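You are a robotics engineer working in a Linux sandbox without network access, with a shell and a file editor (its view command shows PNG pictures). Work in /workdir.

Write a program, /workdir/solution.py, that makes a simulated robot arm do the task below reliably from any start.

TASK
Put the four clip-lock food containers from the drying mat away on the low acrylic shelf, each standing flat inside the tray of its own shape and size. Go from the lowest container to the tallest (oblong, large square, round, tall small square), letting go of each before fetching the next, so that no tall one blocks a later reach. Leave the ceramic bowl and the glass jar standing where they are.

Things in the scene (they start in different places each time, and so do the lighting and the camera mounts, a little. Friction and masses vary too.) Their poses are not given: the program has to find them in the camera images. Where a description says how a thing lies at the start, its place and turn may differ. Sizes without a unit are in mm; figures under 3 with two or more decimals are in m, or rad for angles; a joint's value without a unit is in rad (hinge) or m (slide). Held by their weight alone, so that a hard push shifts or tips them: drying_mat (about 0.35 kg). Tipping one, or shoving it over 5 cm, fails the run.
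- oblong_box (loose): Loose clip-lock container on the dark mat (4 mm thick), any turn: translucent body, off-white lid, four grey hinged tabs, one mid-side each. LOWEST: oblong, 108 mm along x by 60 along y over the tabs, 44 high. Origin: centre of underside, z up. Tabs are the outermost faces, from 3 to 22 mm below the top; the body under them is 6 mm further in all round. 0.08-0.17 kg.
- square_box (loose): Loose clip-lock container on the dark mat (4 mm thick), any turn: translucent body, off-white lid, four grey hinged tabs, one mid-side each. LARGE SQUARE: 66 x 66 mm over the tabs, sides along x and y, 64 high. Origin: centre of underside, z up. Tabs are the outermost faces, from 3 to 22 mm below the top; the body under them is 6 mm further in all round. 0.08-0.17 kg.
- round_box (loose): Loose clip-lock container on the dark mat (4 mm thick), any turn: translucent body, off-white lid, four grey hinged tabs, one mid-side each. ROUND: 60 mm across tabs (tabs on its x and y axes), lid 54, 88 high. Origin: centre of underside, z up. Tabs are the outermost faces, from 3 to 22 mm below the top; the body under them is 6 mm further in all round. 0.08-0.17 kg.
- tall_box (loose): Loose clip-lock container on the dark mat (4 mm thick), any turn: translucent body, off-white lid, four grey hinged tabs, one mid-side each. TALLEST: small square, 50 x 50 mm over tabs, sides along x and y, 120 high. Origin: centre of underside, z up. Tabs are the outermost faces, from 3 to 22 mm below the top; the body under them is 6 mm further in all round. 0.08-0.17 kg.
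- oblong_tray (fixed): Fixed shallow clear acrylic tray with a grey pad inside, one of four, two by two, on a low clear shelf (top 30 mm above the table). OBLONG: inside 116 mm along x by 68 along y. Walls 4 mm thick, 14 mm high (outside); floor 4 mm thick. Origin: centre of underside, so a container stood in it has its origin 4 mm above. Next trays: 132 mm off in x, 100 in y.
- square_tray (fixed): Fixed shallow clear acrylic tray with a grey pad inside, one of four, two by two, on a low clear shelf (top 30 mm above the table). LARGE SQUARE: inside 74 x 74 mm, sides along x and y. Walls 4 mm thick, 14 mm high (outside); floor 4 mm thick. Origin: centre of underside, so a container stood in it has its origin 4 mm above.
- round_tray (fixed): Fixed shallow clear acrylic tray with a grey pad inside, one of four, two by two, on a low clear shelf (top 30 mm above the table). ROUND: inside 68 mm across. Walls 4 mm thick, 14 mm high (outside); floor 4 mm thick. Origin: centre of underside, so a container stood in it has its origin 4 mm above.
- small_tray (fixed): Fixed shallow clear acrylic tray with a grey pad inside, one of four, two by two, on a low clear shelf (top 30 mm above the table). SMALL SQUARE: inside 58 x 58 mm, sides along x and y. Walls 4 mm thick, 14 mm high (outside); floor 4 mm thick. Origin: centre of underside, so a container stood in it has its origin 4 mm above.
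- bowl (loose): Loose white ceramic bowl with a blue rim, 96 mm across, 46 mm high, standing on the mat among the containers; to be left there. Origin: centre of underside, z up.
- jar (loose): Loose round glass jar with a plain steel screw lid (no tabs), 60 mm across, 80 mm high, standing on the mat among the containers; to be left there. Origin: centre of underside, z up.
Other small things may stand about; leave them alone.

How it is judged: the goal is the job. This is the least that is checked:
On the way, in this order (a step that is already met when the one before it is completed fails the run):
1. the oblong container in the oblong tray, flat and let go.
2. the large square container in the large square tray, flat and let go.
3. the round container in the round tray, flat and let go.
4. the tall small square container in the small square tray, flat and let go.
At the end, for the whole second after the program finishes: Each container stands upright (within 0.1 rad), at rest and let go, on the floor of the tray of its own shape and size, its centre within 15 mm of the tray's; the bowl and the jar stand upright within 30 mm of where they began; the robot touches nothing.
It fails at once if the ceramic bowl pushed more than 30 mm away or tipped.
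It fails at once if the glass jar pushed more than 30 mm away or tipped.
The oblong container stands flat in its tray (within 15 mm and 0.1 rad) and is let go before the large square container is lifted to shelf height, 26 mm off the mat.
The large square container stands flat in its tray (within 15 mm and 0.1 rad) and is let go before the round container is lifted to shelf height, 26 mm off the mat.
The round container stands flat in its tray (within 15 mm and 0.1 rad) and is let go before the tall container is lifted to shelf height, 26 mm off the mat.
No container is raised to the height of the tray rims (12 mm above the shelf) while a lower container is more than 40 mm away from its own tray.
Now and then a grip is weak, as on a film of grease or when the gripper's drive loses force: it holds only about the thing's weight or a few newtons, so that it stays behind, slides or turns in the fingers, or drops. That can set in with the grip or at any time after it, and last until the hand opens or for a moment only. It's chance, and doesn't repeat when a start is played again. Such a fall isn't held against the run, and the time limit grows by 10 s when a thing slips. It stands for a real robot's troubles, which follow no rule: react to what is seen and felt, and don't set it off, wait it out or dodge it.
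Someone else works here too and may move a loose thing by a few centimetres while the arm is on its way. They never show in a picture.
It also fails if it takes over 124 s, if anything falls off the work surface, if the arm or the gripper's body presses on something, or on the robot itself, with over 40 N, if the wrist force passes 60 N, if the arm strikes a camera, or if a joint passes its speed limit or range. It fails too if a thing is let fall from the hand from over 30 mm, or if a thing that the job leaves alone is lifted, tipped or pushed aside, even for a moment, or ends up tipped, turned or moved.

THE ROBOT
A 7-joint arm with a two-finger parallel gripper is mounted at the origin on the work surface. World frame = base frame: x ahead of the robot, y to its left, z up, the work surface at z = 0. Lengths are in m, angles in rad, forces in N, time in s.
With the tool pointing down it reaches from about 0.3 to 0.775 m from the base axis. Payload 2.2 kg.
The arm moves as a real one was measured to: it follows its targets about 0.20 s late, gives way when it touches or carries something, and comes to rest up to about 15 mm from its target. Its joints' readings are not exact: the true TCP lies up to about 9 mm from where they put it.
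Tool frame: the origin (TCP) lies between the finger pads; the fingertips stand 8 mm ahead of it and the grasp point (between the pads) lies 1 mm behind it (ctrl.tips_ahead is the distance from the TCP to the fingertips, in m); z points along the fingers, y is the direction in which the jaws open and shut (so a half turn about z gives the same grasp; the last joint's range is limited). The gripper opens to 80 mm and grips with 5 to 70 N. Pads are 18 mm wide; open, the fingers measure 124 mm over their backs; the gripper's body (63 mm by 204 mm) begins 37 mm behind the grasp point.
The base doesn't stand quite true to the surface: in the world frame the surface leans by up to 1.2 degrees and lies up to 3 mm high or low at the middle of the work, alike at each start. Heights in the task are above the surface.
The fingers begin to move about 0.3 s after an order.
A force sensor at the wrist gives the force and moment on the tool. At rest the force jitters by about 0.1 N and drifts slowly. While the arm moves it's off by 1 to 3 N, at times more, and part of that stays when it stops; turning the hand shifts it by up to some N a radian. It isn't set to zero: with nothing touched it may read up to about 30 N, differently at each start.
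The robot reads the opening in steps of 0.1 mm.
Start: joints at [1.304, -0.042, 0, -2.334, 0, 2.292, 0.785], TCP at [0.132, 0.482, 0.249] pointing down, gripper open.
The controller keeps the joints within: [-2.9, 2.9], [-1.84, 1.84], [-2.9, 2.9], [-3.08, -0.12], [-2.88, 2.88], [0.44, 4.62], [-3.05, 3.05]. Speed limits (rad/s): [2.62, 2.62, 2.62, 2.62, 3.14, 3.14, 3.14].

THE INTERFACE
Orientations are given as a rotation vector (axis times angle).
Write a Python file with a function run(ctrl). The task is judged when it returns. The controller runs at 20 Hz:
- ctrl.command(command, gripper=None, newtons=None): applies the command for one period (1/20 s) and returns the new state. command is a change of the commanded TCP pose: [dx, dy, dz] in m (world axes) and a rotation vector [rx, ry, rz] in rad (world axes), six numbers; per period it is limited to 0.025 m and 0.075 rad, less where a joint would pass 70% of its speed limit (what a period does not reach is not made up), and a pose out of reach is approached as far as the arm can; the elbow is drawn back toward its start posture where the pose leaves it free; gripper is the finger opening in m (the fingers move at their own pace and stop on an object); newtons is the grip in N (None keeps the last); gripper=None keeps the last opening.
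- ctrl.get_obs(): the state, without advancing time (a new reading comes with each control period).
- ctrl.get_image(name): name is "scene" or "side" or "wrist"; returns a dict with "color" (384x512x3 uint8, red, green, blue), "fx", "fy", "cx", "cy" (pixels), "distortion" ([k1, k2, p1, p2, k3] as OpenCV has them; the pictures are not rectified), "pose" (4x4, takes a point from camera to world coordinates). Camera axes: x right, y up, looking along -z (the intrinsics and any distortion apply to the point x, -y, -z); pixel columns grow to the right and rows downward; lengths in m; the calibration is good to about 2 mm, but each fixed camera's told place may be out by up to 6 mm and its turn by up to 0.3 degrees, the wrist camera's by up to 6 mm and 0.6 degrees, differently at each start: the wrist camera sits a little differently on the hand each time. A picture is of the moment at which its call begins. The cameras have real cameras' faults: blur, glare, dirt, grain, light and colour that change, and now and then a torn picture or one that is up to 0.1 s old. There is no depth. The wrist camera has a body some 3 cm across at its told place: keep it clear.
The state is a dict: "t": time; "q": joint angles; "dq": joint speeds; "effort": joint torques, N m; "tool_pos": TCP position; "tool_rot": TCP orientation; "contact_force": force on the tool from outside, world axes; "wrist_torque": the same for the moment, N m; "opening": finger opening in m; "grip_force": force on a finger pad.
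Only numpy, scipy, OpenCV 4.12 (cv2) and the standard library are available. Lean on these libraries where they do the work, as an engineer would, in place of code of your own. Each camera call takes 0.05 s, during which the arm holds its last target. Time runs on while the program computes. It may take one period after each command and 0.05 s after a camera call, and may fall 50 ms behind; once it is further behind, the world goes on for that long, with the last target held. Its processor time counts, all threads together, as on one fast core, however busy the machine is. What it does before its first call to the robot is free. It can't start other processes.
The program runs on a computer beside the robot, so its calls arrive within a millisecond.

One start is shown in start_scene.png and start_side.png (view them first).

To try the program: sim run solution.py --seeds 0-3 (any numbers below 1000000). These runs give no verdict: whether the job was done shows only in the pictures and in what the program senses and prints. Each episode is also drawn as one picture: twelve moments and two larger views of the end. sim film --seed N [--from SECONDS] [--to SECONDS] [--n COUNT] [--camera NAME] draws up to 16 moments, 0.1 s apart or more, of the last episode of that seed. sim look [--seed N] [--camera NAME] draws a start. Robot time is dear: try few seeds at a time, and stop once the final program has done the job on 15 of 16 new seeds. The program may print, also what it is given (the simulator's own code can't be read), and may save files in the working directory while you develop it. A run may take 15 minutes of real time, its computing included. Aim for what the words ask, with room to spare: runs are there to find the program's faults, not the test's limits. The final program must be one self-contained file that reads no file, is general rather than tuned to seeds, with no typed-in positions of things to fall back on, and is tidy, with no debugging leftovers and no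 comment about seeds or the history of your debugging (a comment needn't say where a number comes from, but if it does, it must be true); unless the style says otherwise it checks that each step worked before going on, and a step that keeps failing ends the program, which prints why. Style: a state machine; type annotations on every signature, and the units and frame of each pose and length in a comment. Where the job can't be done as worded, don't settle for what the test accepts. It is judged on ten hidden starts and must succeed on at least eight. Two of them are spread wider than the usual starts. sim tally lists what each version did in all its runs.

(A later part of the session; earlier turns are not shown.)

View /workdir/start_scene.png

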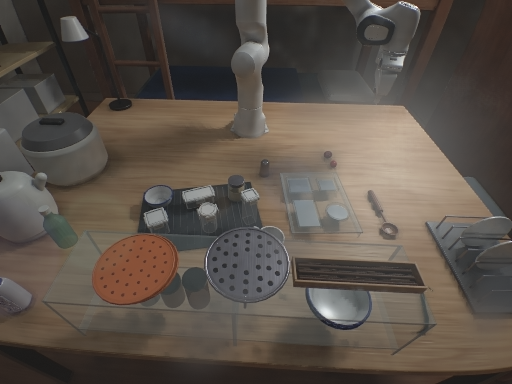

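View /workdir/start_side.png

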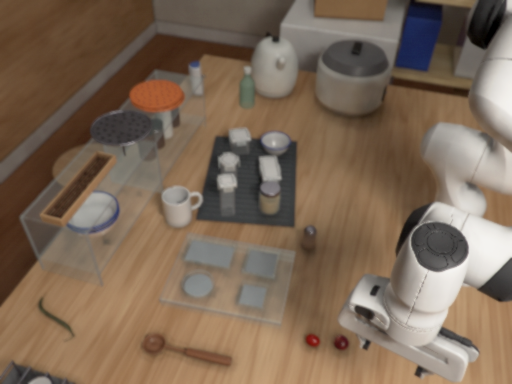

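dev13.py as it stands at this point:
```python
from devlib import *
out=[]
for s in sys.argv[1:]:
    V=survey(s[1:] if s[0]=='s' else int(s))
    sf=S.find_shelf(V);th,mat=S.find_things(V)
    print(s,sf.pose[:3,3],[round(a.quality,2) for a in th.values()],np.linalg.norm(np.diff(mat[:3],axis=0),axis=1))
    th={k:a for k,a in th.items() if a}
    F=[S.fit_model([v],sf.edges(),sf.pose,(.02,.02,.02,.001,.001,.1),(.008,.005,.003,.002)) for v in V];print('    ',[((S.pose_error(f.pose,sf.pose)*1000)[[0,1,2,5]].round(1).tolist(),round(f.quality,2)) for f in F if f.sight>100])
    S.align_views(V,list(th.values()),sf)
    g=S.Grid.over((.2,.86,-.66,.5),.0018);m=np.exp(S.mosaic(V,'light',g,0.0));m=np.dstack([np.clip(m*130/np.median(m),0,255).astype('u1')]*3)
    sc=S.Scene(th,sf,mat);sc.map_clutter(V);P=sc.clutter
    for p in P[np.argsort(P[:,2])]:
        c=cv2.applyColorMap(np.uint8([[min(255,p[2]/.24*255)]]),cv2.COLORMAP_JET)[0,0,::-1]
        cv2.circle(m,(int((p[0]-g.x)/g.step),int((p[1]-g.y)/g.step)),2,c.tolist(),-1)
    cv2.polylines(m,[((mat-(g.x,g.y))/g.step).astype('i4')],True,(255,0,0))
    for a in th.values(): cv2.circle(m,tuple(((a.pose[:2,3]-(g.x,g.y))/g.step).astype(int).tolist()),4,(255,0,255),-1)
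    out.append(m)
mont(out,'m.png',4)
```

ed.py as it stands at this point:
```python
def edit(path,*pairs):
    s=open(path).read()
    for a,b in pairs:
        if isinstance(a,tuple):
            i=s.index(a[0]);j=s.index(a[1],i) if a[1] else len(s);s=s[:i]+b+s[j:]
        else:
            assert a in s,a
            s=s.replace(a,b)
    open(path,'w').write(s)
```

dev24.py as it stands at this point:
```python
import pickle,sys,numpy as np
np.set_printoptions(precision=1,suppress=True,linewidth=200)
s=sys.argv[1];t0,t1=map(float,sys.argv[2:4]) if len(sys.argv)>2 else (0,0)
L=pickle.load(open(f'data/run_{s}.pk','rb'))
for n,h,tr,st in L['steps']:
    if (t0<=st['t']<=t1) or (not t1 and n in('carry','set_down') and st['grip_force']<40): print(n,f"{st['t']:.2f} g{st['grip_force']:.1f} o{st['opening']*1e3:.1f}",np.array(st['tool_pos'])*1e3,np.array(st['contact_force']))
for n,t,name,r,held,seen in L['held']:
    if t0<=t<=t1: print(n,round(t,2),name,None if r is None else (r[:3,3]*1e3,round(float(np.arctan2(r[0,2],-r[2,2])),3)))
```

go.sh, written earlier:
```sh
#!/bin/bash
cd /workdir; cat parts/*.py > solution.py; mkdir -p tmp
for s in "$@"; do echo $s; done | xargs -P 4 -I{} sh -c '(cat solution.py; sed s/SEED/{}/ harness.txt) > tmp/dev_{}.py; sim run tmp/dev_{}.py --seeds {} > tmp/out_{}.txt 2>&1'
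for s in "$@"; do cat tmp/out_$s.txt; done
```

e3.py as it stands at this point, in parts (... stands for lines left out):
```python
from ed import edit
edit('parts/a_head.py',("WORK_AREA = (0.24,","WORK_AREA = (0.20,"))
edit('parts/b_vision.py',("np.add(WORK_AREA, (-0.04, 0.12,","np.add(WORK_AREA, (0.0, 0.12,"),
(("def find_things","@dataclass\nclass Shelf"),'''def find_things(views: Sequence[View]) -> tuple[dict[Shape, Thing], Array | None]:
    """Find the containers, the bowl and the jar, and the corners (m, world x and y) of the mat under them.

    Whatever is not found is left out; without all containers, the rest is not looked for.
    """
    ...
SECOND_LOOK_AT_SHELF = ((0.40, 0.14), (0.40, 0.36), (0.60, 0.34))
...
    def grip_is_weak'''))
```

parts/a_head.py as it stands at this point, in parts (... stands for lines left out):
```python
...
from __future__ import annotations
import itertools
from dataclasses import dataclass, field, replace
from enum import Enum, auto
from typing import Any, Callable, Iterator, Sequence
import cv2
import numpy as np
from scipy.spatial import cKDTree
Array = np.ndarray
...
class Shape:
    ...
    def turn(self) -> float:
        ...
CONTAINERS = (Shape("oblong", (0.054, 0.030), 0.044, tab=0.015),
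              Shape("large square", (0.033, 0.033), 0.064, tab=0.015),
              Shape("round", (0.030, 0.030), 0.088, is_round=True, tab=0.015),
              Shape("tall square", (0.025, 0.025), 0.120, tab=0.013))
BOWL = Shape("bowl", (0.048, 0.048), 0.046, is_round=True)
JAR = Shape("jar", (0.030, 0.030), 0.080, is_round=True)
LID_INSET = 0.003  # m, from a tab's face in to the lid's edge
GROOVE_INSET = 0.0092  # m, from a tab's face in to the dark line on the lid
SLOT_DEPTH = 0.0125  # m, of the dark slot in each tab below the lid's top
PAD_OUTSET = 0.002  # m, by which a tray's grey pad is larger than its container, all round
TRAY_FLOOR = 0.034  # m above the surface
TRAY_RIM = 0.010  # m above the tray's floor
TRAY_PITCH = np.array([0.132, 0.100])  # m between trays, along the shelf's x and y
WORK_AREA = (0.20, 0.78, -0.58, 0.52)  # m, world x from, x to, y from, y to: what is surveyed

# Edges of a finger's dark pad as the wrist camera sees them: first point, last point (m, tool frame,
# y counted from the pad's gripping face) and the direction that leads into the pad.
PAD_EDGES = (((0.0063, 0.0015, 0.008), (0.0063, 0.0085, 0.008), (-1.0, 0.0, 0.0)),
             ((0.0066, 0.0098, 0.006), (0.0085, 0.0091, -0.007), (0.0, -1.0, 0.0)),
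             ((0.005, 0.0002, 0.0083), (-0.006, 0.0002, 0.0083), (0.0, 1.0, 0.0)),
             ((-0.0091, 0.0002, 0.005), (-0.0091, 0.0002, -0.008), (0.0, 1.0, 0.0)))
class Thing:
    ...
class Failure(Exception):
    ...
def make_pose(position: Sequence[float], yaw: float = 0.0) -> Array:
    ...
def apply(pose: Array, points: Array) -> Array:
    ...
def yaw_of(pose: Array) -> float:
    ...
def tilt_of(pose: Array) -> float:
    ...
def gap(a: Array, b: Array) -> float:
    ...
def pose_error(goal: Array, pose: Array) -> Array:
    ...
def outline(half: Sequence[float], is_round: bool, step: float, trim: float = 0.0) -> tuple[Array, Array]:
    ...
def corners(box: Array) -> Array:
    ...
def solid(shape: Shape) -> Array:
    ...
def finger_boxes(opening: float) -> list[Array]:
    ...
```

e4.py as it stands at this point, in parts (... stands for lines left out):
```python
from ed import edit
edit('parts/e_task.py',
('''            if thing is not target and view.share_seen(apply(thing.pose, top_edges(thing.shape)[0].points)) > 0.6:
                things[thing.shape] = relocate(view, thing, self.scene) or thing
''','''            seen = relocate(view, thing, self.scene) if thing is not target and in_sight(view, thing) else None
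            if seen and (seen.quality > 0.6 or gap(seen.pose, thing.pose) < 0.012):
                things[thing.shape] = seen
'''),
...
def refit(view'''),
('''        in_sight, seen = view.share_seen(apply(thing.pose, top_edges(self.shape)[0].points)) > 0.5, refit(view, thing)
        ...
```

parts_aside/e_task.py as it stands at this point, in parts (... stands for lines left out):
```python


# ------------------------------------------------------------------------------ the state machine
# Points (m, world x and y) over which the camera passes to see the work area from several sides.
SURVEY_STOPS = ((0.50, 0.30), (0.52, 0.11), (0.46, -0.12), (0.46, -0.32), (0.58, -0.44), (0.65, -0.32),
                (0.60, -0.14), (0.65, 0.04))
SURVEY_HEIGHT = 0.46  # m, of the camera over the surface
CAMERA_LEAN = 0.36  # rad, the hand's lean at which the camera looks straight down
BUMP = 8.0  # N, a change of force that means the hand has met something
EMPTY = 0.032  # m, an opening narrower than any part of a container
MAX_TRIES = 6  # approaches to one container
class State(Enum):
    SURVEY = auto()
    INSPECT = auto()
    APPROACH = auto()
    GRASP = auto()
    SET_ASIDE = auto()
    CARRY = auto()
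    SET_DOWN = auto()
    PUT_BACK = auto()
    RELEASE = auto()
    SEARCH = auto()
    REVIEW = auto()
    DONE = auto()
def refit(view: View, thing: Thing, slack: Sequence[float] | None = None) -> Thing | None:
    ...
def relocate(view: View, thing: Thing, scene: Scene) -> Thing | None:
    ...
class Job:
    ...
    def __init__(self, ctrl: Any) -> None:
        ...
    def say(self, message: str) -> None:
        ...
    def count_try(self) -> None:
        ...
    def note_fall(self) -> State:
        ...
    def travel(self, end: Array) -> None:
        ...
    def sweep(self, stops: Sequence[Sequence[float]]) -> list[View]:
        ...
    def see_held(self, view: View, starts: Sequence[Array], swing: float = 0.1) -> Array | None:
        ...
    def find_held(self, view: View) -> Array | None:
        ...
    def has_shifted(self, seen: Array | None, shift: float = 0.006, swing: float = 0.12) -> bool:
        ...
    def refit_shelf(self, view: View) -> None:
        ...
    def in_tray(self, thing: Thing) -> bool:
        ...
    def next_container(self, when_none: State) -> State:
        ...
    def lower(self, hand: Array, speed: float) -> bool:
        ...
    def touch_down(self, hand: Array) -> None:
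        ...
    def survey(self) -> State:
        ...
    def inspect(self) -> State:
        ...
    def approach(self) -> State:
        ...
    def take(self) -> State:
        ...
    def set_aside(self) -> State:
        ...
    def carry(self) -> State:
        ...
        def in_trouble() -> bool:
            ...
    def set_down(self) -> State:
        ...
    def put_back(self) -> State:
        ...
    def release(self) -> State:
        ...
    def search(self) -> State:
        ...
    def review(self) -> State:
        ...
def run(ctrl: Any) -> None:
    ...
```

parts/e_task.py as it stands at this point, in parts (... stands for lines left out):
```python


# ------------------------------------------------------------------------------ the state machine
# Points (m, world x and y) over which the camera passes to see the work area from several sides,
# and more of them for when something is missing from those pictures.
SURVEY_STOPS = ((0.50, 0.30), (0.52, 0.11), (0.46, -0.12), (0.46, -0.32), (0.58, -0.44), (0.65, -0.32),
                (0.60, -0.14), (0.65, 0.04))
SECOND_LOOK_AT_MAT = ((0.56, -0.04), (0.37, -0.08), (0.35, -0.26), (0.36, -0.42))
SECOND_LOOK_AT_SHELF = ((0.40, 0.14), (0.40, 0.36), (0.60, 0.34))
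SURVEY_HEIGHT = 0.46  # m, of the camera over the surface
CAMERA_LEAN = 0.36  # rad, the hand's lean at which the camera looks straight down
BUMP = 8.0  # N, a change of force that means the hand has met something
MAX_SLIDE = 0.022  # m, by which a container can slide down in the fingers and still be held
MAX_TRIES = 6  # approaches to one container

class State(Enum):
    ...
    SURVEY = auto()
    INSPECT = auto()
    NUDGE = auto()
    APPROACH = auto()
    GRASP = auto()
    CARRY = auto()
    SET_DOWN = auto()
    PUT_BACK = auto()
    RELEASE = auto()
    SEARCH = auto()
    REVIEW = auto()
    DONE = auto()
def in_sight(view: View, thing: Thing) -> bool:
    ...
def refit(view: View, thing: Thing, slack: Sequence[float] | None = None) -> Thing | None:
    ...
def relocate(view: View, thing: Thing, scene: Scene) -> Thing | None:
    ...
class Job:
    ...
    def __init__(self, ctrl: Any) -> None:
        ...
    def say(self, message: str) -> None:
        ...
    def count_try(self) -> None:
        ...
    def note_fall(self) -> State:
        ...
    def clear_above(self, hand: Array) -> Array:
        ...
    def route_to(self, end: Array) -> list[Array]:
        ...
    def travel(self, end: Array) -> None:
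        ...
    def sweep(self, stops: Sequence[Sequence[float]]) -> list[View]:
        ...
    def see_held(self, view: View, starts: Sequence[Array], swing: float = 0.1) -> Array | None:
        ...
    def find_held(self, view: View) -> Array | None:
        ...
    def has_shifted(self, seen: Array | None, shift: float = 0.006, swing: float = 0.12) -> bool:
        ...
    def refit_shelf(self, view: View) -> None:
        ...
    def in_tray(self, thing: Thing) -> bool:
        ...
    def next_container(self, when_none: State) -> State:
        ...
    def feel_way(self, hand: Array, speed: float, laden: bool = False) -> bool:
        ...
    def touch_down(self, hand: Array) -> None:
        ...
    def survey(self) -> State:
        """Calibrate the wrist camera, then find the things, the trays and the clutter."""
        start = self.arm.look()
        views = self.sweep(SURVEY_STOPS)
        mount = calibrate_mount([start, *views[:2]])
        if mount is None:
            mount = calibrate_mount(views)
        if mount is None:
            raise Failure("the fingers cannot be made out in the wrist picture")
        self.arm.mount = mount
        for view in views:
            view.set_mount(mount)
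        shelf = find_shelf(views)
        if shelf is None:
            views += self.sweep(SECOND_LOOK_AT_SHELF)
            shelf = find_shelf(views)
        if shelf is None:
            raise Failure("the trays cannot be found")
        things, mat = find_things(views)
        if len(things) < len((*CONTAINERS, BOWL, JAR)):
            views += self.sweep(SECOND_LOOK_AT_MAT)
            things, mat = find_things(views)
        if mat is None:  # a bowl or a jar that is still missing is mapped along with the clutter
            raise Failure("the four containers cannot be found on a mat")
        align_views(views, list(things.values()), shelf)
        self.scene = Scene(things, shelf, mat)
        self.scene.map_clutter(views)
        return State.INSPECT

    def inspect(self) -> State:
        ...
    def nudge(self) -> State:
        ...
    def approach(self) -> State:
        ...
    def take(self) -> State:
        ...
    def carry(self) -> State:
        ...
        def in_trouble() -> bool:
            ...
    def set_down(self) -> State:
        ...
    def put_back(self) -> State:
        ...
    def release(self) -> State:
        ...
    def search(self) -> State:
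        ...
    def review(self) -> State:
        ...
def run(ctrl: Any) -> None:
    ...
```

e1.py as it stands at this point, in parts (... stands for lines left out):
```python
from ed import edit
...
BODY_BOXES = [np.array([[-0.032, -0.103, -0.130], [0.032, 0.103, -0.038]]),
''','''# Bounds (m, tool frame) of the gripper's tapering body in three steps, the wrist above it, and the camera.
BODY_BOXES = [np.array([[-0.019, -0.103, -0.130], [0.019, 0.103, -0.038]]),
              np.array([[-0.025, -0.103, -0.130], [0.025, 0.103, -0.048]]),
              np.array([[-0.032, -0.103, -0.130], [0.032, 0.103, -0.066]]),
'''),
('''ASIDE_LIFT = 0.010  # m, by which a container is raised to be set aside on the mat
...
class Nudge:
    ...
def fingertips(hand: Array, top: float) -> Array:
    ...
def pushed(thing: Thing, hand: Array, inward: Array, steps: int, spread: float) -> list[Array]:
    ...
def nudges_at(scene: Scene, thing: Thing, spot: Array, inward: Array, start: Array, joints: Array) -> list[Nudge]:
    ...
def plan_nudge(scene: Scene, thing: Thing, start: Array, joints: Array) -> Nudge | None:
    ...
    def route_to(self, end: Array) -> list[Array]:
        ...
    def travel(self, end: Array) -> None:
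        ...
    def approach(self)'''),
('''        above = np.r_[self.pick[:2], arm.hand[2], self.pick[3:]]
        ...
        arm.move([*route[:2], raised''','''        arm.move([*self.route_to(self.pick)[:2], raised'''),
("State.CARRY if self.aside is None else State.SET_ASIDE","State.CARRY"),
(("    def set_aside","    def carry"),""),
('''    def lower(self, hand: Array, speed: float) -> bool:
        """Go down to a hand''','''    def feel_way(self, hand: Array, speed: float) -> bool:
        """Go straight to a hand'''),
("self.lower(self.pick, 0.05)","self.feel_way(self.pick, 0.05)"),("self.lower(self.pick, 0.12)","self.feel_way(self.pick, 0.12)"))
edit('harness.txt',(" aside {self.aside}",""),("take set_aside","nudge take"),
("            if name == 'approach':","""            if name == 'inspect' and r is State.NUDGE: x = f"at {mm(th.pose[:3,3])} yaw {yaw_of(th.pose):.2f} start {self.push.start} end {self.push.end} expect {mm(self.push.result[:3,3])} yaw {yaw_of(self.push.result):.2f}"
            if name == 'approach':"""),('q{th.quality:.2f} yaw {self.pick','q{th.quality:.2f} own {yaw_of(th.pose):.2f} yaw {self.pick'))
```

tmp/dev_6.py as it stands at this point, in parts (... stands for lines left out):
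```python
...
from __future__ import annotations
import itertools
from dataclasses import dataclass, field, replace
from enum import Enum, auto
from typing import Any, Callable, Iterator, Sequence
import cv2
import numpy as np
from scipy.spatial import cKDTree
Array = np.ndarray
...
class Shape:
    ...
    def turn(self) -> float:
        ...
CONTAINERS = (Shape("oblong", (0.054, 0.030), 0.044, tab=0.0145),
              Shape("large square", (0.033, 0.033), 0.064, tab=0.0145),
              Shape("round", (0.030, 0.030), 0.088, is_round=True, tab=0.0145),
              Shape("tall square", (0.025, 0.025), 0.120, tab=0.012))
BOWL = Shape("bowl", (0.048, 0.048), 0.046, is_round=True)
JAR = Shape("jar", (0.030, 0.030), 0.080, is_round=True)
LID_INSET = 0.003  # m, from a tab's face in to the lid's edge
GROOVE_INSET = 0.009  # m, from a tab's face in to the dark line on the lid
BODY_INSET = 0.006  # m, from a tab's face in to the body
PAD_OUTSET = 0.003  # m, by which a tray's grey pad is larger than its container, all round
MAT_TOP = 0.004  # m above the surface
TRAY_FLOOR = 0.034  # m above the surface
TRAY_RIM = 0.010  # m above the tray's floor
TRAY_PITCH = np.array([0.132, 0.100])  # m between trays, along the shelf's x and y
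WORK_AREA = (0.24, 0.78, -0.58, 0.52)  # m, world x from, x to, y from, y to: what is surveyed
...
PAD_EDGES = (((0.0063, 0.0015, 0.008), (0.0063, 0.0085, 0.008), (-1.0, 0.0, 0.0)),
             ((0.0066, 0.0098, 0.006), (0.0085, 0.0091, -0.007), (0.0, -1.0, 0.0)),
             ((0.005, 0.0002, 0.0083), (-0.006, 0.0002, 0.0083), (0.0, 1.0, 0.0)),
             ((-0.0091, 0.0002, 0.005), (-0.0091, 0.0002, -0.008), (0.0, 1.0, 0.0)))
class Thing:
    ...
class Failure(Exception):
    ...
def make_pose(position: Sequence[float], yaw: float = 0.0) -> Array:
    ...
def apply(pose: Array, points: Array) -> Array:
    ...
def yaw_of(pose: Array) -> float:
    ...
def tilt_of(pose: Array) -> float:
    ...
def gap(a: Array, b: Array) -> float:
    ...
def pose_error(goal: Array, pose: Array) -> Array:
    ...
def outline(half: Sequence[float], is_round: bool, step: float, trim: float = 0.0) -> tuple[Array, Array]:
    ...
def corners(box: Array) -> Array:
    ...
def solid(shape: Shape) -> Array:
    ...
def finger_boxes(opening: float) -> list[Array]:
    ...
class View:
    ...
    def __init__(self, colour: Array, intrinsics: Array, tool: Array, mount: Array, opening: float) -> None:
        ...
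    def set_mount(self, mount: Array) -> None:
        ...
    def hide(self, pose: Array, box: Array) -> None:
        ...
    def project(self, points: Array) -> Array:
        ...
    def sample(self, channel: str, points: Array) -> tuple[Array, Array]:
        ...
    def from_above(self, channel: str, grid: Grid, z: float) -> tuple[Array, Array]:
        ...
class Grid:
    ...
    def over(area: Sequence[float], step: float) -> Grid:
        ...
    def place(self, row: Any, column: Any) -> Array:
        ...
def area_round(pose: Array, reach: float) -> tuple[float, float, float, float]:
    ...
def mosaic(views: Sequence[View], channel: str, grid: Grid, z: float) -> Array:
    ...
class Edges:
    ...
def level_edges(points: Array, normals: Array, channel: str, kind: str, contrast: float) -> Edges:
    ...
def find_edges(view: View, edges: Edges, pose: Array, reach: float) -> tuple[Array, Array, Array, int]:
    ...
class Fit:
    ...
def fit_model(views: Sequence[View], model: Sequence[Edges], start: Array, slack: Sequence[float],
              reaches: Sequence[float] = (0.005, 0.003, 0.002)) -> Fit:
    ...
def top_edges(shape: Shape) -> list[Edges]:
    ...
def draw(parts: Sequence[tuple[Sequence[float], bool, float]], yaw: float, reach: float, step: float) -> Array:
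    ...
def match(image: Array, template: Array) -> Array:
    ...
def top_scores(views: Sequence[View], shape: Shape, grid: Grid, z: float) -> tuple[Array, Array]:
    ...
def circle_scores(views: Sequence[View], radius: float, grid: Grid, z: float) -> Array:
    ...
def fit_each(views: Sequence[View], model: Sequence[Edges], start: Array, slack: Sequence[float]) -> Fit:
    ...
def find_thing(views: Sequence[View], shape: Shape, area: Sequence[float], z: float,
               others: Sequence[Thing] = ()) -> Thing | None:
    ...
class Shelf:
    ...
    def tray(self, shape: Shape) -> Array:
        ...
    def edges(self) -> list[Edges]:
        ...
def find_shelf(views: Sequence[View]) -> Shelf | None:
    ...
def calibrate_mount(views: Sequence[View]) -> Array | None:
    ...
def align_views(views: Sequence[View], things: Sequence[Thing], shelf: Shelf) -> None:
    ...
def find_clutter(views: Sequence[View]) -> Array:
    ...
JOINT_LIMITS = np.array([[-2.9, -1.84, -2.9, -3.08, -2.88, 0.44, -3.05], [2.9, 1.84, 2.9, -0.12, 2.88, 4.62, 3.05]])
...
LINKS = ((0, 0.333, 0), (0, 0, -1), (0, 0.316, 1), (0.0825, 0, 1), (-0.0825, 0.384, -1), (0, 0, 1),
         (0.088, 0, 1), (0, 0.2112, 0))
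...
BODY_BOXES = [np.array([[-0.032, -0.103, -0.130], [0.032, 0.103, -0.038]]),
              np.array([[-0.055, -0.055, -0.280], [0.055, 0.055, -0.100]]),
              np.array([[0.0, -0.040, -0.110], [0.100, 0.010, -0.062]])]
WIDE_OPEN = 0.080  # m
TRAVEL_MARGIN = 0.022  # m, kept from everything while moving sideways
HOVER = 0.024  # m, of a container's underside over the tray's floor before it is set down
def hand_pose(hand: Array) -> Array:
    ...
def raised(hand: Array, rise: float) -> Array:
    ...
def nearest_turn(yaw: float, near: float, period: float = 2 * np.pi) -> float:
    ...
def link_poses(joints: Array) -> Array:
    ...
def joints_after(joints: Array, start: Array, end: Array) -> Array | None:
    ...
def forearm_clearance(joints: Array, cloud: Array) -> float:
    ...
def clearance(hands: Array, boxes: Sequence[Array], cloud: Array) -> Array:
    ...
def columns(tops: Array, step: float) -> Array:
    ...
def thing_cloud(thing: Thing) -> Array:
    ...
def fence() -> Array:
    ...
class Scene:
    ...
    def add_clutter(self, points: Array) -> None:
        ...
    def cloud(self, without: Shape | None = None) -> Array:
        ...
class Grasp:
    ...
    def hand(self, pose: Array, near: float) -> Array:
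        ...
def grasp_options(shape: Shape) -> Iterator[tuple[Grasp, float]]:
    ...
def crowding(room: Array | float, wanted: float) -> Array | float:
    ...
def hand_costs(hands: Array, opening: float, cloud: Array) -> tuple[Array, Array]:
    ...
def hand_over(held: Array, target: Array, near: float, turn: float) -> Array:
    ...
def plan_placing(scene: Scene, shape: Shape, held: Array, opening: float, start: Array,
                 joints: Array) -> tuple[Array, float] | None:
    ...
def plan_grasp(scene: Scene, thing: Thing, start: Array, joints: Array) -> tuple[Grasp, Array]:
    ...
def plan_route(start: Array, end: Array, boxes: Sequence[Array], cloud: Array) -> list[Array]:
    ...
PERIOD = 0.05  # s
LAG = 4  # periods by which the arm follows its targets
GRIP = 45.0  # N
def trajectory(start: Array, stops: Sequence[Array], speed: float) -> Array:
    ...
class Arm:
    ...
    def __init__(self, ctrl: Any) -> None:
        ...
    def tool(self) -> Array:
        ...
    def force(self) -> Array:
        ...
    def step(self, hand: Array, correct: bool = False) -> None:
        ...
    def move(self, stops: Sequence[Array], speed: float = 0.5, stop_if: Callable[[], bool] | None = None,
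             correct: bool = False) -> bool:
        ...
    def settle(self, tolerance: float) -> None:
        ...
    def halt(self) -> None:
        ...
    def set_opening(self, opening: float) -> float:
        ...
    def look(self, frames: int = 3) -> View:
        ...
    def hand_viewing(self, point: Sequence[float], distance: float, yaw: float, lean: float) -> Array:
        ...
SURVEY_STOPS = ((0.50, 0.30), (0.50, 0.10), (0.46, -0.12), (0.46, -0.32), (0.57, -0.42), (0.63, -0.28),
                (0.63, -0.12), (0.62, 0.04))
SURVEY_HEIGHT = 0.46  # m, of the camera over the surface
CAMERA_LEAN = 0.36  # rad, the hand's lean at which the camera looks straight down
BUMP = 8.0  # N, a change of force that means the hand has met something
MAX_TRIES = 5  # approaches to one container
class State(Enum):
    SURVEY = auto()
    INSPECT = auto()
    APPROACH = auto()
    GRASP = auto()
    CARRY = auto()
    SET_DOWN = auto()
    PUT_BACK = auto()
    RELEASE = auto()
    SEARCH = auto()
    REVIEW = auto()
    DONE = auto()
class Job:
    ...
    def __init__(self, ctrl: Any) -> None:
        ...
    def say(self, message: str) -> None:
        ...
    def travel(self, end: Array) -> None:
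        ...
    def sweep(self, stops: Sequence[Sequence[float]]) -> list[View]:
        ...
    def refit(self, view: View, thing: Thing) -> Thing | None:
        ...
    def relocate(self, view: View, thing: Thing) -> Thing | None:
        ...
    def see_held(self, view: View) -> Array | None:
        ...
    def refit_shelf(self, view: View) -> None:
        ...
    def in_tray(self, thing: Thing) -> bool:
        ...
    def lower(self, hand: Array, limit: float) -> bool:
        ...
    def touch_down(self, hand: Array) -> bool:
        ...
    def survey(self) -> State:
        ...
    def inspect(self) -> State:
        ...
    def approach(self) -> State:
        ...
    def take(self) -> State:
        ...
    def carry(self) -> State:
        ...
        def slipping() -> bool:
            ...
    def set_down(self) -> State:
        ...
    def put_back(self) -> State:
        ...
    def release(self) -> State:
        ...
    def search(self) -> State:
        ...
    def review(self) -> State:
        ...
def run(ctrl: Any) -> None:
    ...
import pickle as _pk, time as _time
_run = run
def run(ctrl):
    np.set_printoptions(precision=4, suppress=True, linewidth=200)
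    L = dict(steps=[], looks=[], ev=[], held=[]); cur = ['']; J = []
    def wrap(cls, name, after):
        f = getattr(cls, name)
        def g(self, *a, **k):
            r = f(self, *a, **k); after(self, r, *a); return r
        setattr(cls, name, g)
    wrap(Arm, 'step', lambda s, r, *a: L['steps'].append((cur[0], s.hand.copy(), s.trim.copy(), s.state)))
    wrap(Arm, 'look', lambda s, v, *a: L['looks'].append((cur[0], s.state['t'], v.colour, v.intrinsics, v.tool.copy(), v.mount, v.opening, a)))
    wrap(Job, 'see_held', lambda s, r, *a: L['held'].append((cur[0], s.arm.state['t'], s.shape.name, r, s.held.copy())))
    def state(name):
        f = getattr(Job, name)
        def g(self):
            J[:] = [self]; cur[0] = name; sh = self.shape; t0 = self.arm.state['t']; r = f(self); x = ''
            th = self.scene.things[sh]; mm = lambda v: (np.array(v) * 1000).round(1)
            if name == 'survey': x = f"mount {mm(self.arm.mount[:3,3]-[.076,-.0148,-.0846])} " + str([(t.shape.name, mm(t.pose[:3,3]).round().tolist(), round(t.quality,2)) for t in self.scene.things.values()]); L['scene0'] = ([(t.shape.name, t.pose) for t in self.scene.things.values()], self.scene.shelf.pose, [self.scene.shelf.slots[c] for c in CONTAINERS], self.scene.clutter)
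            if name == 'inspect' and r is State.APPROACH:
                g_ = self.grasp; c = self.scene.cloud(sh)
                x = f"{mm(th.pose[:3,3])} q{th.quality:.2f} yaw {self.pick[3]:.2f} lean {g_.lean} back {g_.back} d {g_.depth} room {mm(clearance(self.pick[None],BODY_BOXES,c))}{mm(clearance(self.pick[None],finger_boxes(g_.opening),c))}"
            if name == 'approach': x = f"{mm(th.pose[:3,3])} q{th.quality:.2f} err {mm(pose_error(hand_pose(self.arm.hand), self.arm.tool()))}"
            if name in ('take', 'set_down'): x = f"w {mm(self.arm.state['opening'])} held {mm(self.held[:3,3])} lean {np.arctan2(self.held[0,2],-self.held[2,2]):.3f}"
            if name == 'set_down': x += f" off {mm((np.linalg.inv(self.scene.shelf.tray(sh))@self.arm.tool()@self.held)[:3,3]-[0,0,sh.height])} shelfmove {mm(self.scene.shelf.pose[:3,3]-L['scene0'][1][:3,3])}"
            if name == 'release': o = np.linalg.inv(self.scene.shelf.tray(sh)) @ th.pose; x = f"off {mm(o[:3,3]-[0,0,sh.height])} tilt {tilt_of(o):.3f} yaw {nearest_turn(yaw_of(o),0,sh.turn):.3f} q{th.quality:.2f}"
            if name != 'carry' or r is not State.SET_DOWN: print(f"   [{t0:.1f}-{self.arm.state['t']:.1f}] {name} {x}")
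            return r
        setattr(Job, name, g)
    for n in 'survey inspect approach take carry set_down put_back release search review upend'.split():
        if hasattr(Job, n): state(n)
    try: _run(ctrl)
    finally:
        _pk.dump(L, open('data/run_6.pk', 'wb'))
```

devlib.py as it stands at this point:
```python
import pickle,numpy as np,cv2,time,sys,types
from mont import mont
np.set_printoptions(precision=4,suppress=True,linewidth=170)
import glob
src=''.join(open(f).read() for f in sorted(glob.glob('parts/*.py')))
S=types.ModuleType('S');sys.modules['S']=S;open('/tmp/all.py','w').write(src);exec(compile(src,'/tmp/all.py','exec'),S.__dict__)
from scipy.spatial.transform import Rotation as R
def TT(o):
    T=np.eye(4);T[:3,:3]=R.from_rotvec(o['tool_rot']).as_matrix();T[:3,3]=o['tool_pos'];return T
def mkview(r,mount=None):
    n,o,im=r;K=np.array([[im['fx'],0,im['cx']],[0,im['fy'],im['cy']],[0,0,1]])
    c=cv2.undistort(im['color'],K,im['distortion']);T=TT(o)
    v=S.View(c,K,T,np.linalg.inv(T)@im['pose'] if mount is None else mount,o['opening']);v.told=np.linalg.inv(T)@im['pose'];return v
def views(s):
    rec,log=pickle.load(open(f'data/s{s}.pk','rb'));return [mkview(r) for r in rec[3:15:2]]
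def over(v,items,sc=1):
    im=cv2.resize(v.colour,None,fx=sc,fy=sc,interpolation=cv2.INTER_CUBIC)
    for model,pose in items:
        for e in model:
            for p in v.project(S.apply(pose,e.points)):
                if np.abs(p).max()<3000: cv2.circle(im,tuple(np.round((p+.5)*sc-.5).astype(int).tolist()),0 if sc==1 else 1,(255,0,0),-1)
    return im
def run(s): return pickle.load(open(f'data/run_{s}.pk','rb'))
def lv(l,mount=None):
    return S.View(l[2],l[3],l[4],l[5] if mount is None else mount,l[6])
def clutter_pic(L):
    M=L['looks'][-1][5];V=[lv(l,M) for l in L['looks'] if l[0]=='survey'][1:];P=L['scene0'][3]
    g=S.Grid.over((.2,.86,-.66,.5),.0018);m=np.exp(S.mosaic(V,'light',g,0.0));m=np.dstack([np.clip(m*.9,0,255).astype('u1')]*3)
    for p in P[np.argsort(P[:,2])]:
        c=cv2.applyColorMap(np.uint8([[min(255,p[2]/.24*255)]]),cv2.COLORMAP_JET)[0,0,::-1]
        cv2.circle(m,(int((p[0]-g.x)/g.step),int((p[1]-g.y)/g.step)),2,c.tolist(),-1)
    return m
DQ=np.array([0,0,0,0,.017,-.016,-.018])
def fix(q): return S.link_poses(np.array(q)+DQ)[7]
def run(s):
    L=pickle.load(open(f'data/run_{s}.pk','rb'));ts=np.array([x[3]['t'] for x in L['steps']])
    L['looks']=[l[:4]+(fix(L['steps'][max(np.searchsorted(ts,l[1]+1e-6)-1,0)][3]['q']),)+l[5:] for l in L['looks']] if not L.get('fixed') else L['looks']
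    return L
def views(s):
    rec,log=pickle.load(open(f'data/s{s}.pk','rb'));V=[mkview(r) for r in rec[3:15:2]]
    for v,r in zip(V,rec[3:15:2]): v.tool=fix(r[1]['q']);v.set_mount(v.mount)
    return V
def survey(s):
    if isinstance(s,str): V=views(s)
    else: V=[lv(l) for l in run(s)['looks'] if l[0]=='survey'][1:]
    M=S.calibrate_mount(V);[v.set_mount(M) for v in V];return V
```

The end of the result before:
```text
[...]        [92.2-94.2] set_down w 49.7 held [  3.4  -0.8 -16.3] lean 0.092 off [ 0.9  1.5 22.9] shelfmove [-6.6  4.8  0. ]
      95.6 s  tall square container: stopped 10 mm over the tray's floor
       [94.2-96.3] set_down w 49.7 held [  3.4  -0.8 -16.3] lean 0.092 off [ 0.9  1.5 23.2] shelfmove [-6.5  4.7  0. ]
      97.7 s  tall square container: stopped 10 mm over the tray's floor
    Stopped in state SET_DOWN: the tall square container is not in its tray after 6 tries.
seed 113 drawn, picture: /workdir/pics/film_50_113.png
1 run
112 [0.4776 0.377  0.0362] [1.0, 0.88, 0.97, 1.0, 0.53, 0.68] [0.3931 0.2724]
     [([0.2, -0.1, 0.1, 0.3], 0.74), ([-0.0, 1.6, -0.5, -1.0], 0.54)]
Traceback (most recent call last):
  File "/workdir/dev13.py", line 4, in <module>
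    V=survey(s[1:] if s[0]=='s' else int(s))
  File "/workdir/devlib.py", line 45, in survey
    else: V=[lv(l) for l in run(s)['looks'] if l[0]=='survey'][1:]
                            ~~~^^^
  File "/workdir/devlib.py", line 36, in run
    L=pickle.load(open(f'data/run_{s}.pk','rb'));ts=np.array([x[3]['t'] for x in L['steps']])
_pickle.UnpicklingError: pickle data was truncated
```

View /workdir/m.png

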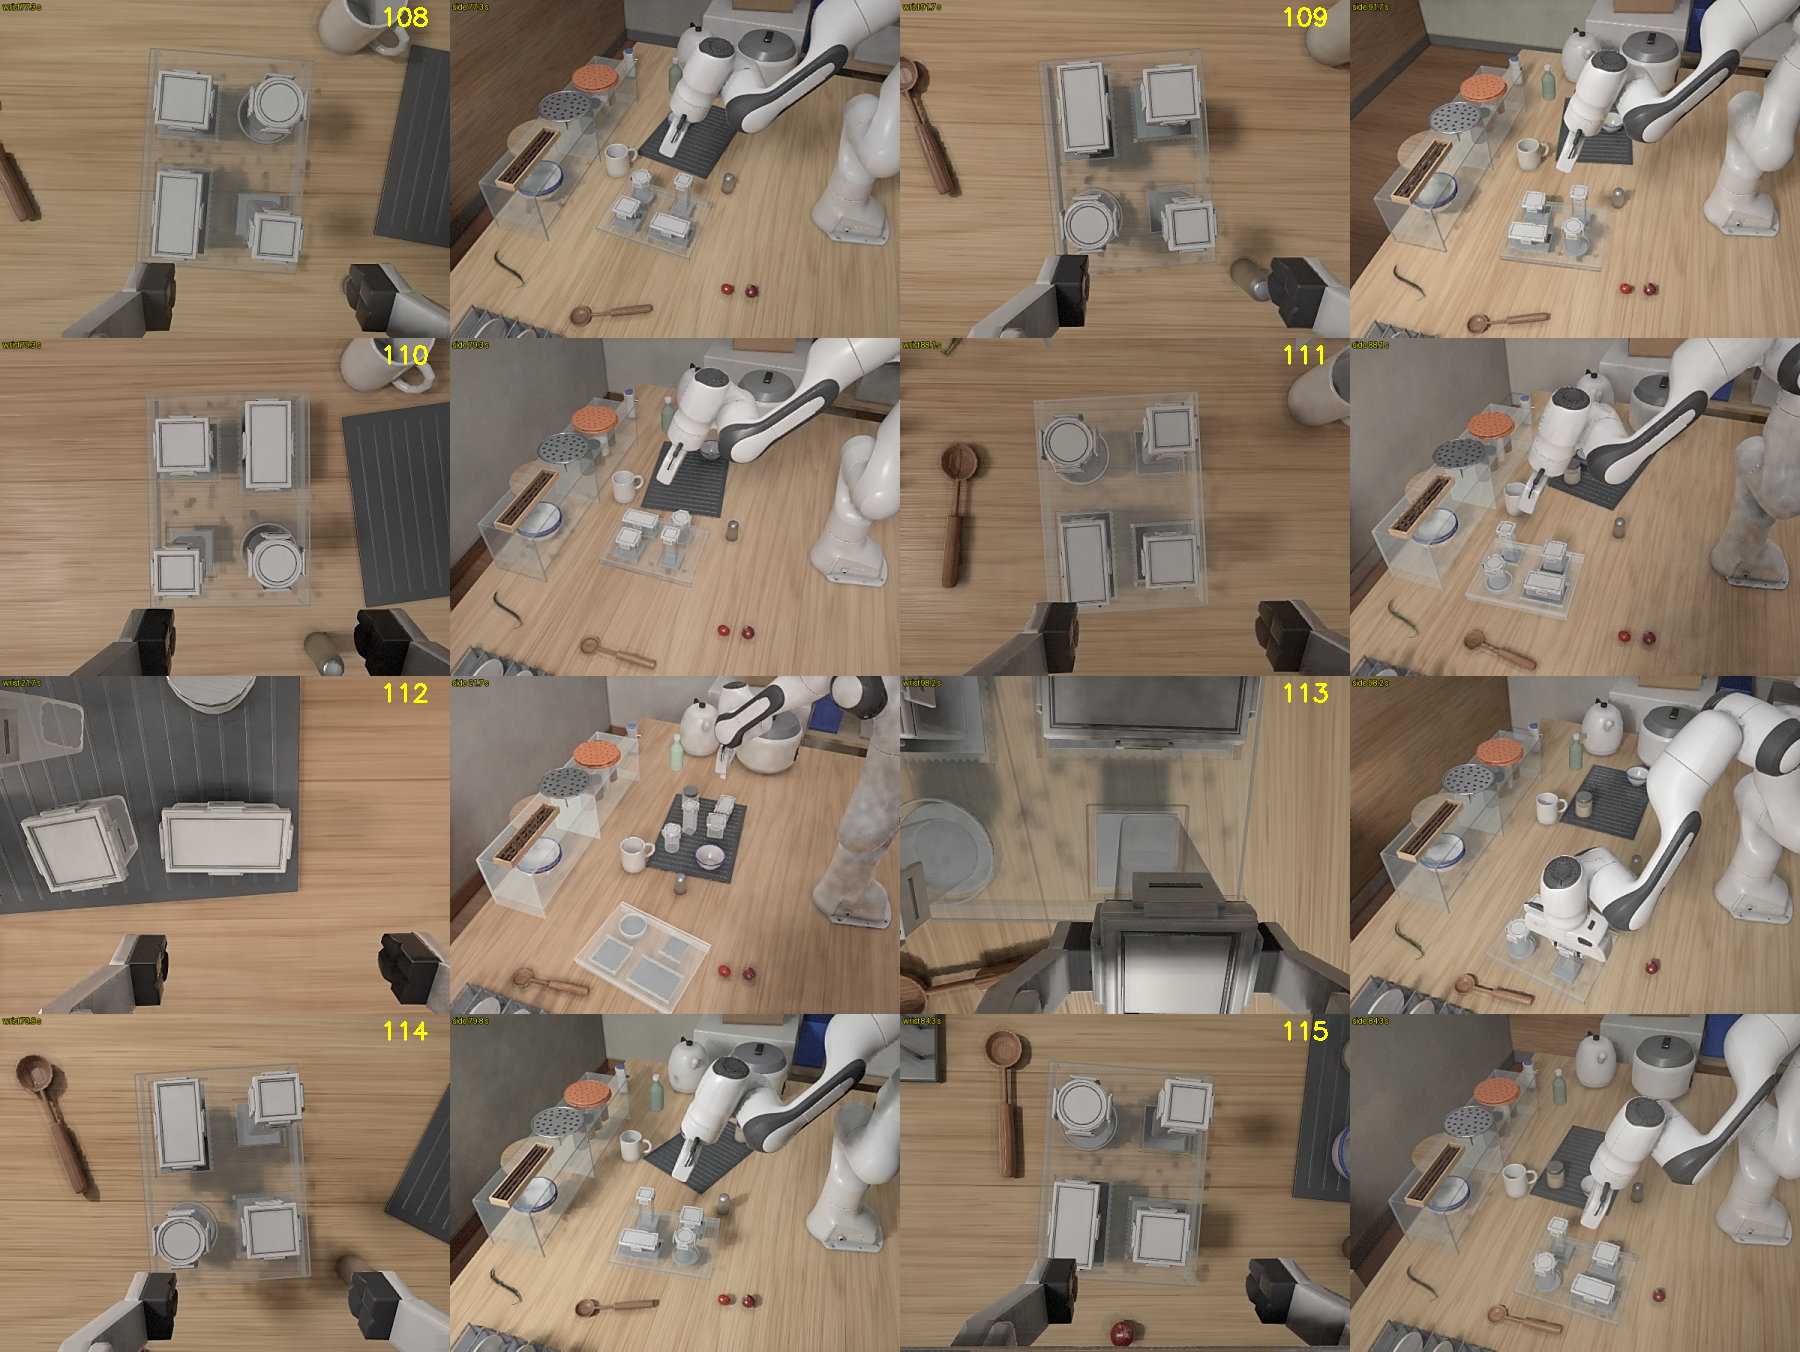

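```bash
cd /workdir && python3 dev13.py 112 >/dev/null; cat > dev33.py <<'E'
from devlib import *
L=run(112);sh={s.name:s for s in (*S.CONTAINERS,S.BOWL,S.JAR)}
th={sh[n]:S.Thing(sh[n],p) for n,p in L['scene0'][0]};sf=S.Shelf(L['scene0'][1],dict(zip(S.CONTAINERS,L['scene0'][2])))
sc=S.Scene(th,sf,None,L['scene0'][3]);ob=S.CONTAINERS[0];h,q=L['steps'][-1][1],L['steps'][-1][3]['q']
print(h,q,sf.tray(ob)[:3,3],S.yaw_of(sf.pose),S.yaw_of(th[ob].pose))
t=th[ob]
for hd in (0,np.pi):
  for ln in (0,.35):
    g=S.Grasp(hd,ln,.003,.016,.078,.06);H=g.hand(t.pose,0);cl=sc.cloud(ob);r=S.joints_after(q,h,H)
    print(H,S.hand_costs(H[None],.078,cl),r,None if r is None else S.forearm_clearance(r,np.vstack([cl,S.fence()])))
    held=np.linalg.inv(S.hand_pose(H))@t.pose;tg=sf.tray(ob)@S.make_pose((0,0,.044))
    for y in (-3.14,0,3.14):
        P=S.hand_over(held,tg,y,np.pi);r2=S.joints_after(r,H,P) if r is not None else None;print('     place',P,S.hand_costs(P[None],.078,cl)[0],r2,None if r2 is None else S.forearm_clearance(r2,np.vstack([cl,S.fence()])))
E
python3 dev33.py
```

View /workdir/m.png

```text
[ 0.4307 -0.289   0.1933  0.      0.    ] [-0.4213  0.1184 -0.1643 -2.3085 -0.0143  2.4221  0.2249] [0.4226 0.4391 0.0364] -0.19762900196403774 1.5484062958599132
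[ 0.4182 -0.2734  0.026   1.5484  0.    ] (array([-0.0057]), array([10.4132])) [-0.663   0.4695  0.0685 -2.3633 -0.1012  2.8303 -1.2685] 0.09816263411781814
     place [ 0.4256  0.4385  0.0644 -3.3392 -0.0001] [-0.0139] None None
     place [ 0.4197  0.4397  0.0644 -0.1976 -0.0001] [-0.0139] [ 0.9734  0.5851 -0.1632 -1.9863  0.1641  2.559   1.6826] 0.03883290428235216
     place [ 0.4256  0.4385  0.0644  2.944  -0.0001] [-0.0139] [ 0.4374  0.625   0.364  -1.9635 -0.3684  2.5244 -1.1165] 0.07223112468720808
[ 0.4182 -0.2734  0.026   1.5484  0.35  ] (array([-0.002]), array([7.4231])) [-0.7763  0.5241  0.1325 -2.2042  0.3546  2.4828 -1.725 ] 0.11557515069184104
     place [ 0.4256  0.4385  0.0644 -3.3392  0.3499] [-0.0092] None None
     place [ 0.4197  0.4397  0.0644 -0.1976  0.3499] [-0.0197] None None
     place [0.4256 0.4385 0.0644 2.944  0.3499] [-0.0092] [ 0.3715  0.7174  0.4003 -1.7881  0.0183  2.2442 -1.4625] 0.06615473667238017
[ 0.4184 -0.2674  0.026  -1.5932  0.    ] (array([-0.0057]), array([10.4132])) [-0.3352  0.4747 -0.1906 -2.3674  0.2803  2.8232  1.6065] 0.07938256767131757
     place [ 0.4256  0.4385  0.0644 -3.3392  0.0001] [-0.0139] None None
     place [ 0.4197  0.4397  0.0644 -0.1976  0.0001] [-0.0139] [ 0.6748  0.5824  0.1325 -1.9872 -0.1332  2.5616  1.8803] 0.05768882846073008
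     place [0.4256 0.4385 0.0644 2.944  0.0001] [-0.0139] [ 0.1824  0.717   0.6334 -1.9399 -0.6497  2.4435 -0.9435] 0.08855990083343038
[ 0.4184 -0.2674  0.026  -1.5932  0.35  ] (array([-0.0057]), array([10.4132])) None None
     place [ 0.4256  0.4385  0.0644 -3.3392  0.3501] [-0.0092] None None
     place [ 0.4197  0.4397  0.0644 -0.1976  0.3501] [-0.0197] None None
     place [0.4256 0.4385 0.0644 2.944  0.3501] [-0.0092] None None
```

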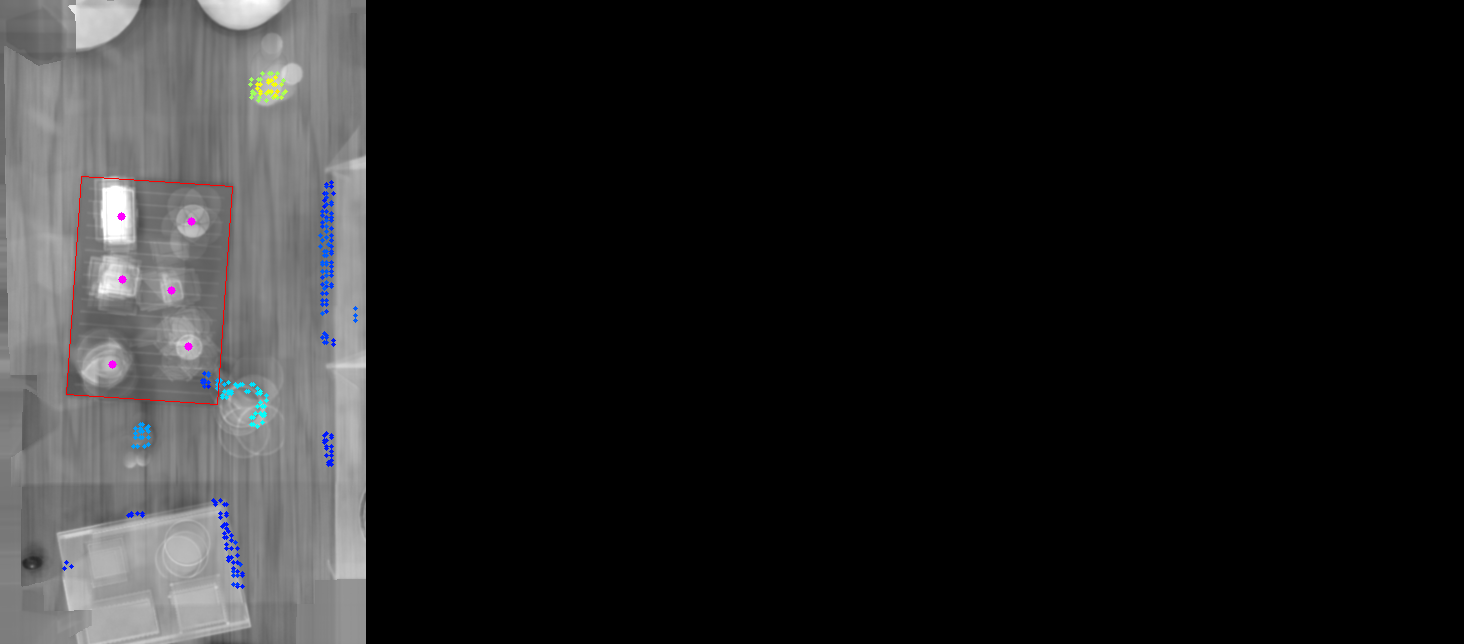

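```bash
cd /workdir && cat > e6.py <<'E'
from ed import edit
edit('parts/a_head.py',("-0.58, 0.52)","-0.58, 0.62)"))
edit('parts/e_task.py',
(("SURVEY_STOPS = (","SECOND_LOOK_AT_MAT"),'''SURVEY_STOPS = ((0.47, 0.44), (0.58, 0.43), (0.50, 0.28), (0.52, 0.11), (0.46, -0.12), (0.46, -0.32),
                (0.58, -0.44), (0.65, -0.32), (0.60, -0.14), (0.65, 0.04))
'''),
("((0.40, 0.14), (0.40, 0.36), (0.60, 0.34))","((0.63, 0.24), (0.38, 0.34), (0.40, 0.14))"))
edit('harness.txt',("L['looks'].append((cur[0], s.state['t'], v.colour,","L['looks'].append((cur[0], s.state['t'], cv2.imencode('.jpg', v.colour, [1, 97])[1] if a else v.colour,"))
edit('devlib.py',("    return S.View(l[2],l[3]","    return S.View(l[2] if l[2].ndim==3 else cv2.imdecode(l[2],1),l[3]"))
E
python3 e6.py; cp harness.txt harness0.txt; ./go.sh 112 113 | grep -v -e approach -e inspect; python3 dev24.py 113 70 130 | grep tall | awk 'NR%2==1'; python3 dev13.py 112 113 >/dev/null
```

View /workdir/m.png

```text
seed 112: ran (89.63 s, 2.52 s of it while the program computed)
  peaks (forces smoothed over 0.04 s; joint_speed as a share of its limit): {'wrist_N': 4.85, 'joint_speed': 0.59}
  printed:
       [0.0-16.6] survey mount [-0.1 -3.4  2. ] [('tall square', [509.0, -137.0, 120.0], 1.0), ('round', [540.0, -36.0, 88.0], 0.87), ('large square', [421.0, -157.0, 64.0], 0.98), ('oblong', [418.0, -270.0, 42.0], 1.0), ('bowl', [403.0, -5.0, 46.0], 0.54), ('jar', [546.0, -262.0, 80.0], 0.67)]
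       [25.8-26.6] take w 59.7 held [11.5 -0.3 -6.8] lean 0.652
       [32.1-33.9] set_down w 59.7 held [11.5 -0.3 -6.8] lean 0.652 off [-0.2 -0.8  1. ] shelfmove [-1.  -2.4 -0. ]
      36.0 s  oblong container: stands in its tray
       [33.9-36.0] release off [ 0.4 -0.2  1.3] tilt 0.005 yaw 0.000 q0.95
       [44.1-44.9] take w 65.6 held [ 10.1  -0.2 -13.8] lean 0.501
       [51.1-53.1] set_down w 65.7 held [ 10.1  -0.2 -13.8] lean 0.501 off [ 0.5 -0.2  0.7] shelfmove [-2.5 -2.   0. ]
      55.2 s  large square container: stands in its tray
       [53.1-55.2] release off [ 0.1 -0.5  0.4] tilt 0.003 yaw -0.010 q0.97
       [62.5-63.3] take w 59.7 held [  2.2   0.1 -15.6] lean 0.004
       [66.7-69.0] set_down w 59.7 held [  2.2   0.1 -15.6] lean 0.004 off [ 0.7 -0.3 -2.4] shelfmove [-2.5 -2.   0. ]
      71.1 s  round container: stands in its tray
       [69.0-71.1] release off [ 2.  -0.7 -2.8] tilt 0.007 yaw -0.019 q0.86
       [77.6-78.4] take w 49.7 held [  2.3   0.1 -15.2] lean -0.000
       [82.0-84.4] set_down w 49.7 held [  2.3   0.1 -15.2] lean -0.000 off [ 2.3  1.5 -2.1] shelfmove [-0.7 -0.2  0. ]
      86.4 s  tall square container: stands in its tray
       [84.4-86.4] release off [ 4.1  0.4 -1.9] tilt 0.003 yaw 0.003 q0.98
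       [86.4-88.2] review 
    Done: all four containers stand in their trays.
seed 112 drawn, picture: /workdir/pics/film_52_112.png
1 run
seed 113: ran (91.96 s, 2.41 s of it while the program computed)
  peaks (forces smoothed over 0.04 s; joint_speed as a share of its limit): {'wrist_N': 4.66, 'joint_speed': 0.54}
  printed:
       [0.0-16.6] survey mount [-4.7 -0.7  0.7] [('tall square', [543.0, -342.0, 118.0], 1.0), ('round', [432.0, -238.0, 88.0], 0.93), ('large square', [433.0, -338.0, 63.0], 0.96), ('oblong', [553.0, -458.0, 41.0], 1.0), ('bowl', [420.0, -466.0, 44.0], 0.67), ('jar', [561.0, -209.0, 78.0], 0.61)]
       [24.9-25.7] take w 59.7 held [  3.7  -0.5 -15.1] lean -0.001
       [31.4-33.2] set_down w 59.7 held [  4.9  -0.3 -10. ] lean -0.007 off [1.  0.6 2.6] shelfmove [-0.3  3.8  0. ]
      35.3 s  oblong container: stands in its tray
       [33.2-35.3] release off [-0.3  1.1  2.5] tilt 0.009 yaw -0.029 q1.00
       [42.6-43.3] take w 65.9 held [  7.9  -0.8 -16. ] lean 0.001
      43.4 s  large square container: slips as it is lifted
       [43.3-43.4] carry 
       [43.4-44.5] put_back 
       [44.5-45.3] take w 65.7 held [  7.8  -0.8 -16. ] lean 0.000
       [49.9-52.1] set_down w 65.7 held [  7.8  -0.8 -16. ] lean 0.000 off [0.3 0.  0.8] shelfmove [-1.3  2.6  0. ]
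      54.3 s  large square container: stands in its tray
       [52.1-54.3] release off [ 0.1 -0.3  1.7] tilt 0.007 yaw -0.010 q1.00
       [61.4-62.2] take w 59.7 held [  4.4  -0.2 -16.1] lean 0.001
       [67.2-69.5] set_down w 59.7 held [  4.4  -0.2 -16.1] lean 0.001 off [ 0.2 -0.1  1.4] shelfmove [-1.3  2.6  0. ]
      71.5 s  round container: stands in its tray
       [69.5-71.5] release off [ 0.3 -1.   0.4] tilt 0.004 yaw 0.007 q0.88
       [79.0-79.8] take w 49.7 held [  2.5  -0.6 -14.9] lean -0.001
       [85.0-86.7] set_down w 49.7 held [  2.5  -0.6 -14.9] lean -0.001 off [1.6 0.4 3. ] shelfmove [-1.1  1.5  0. ]
      88.7 s  tall square container: stands in its tray
       [86.7-88.7] release off [ 2.  -1.6  2.1] tilt 0.004 yaw 0.004 q1.00
       [88.7-90.5] review 
    Done: all four containers stand in their trays.
seed 113 drawn, picture: /workdir/pics/film_51_113.png
1 run
take 79.85 tall square (array([  2.5,  -0.6, -14.9]), -0.001)
carry 80.1 tall square (array([  2.3,  -0.7, -15.2]), 0.053)
carry 80.6 tall square (array([  2.2,  -0.7, -15.1]), 0.067)
carry 81.1 tall square (array([  2.1,  -0.7, -15. ]), 0.067)
carry 81.6 tall square (array([  2.1,  -0.7, -15. ]), 0.063)
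carry 82.1 tall square (array([  2. ,  -0.6, -14.8]), 0.065)
carry 82.6 tall square (array([  1.9,  -0.4, -14.7]), 0.056)
carry 83.1 tall square (array([  1.5,  -0.3, -14.2]), 0.051)
carry 83.6 tall square (array([  1.2,  -0.2, -13.7]), 0.03)
carry 84.1 tall square (array([  1.3,  -0.2, -13.4]), 0.025)
carry 84.6 tall square (array([  1.1,  -0.1, -13.2]), 0.026)
set_down 85.2 tall square (array([  1.3,  -0.1, -13.4]), 0.022)
```

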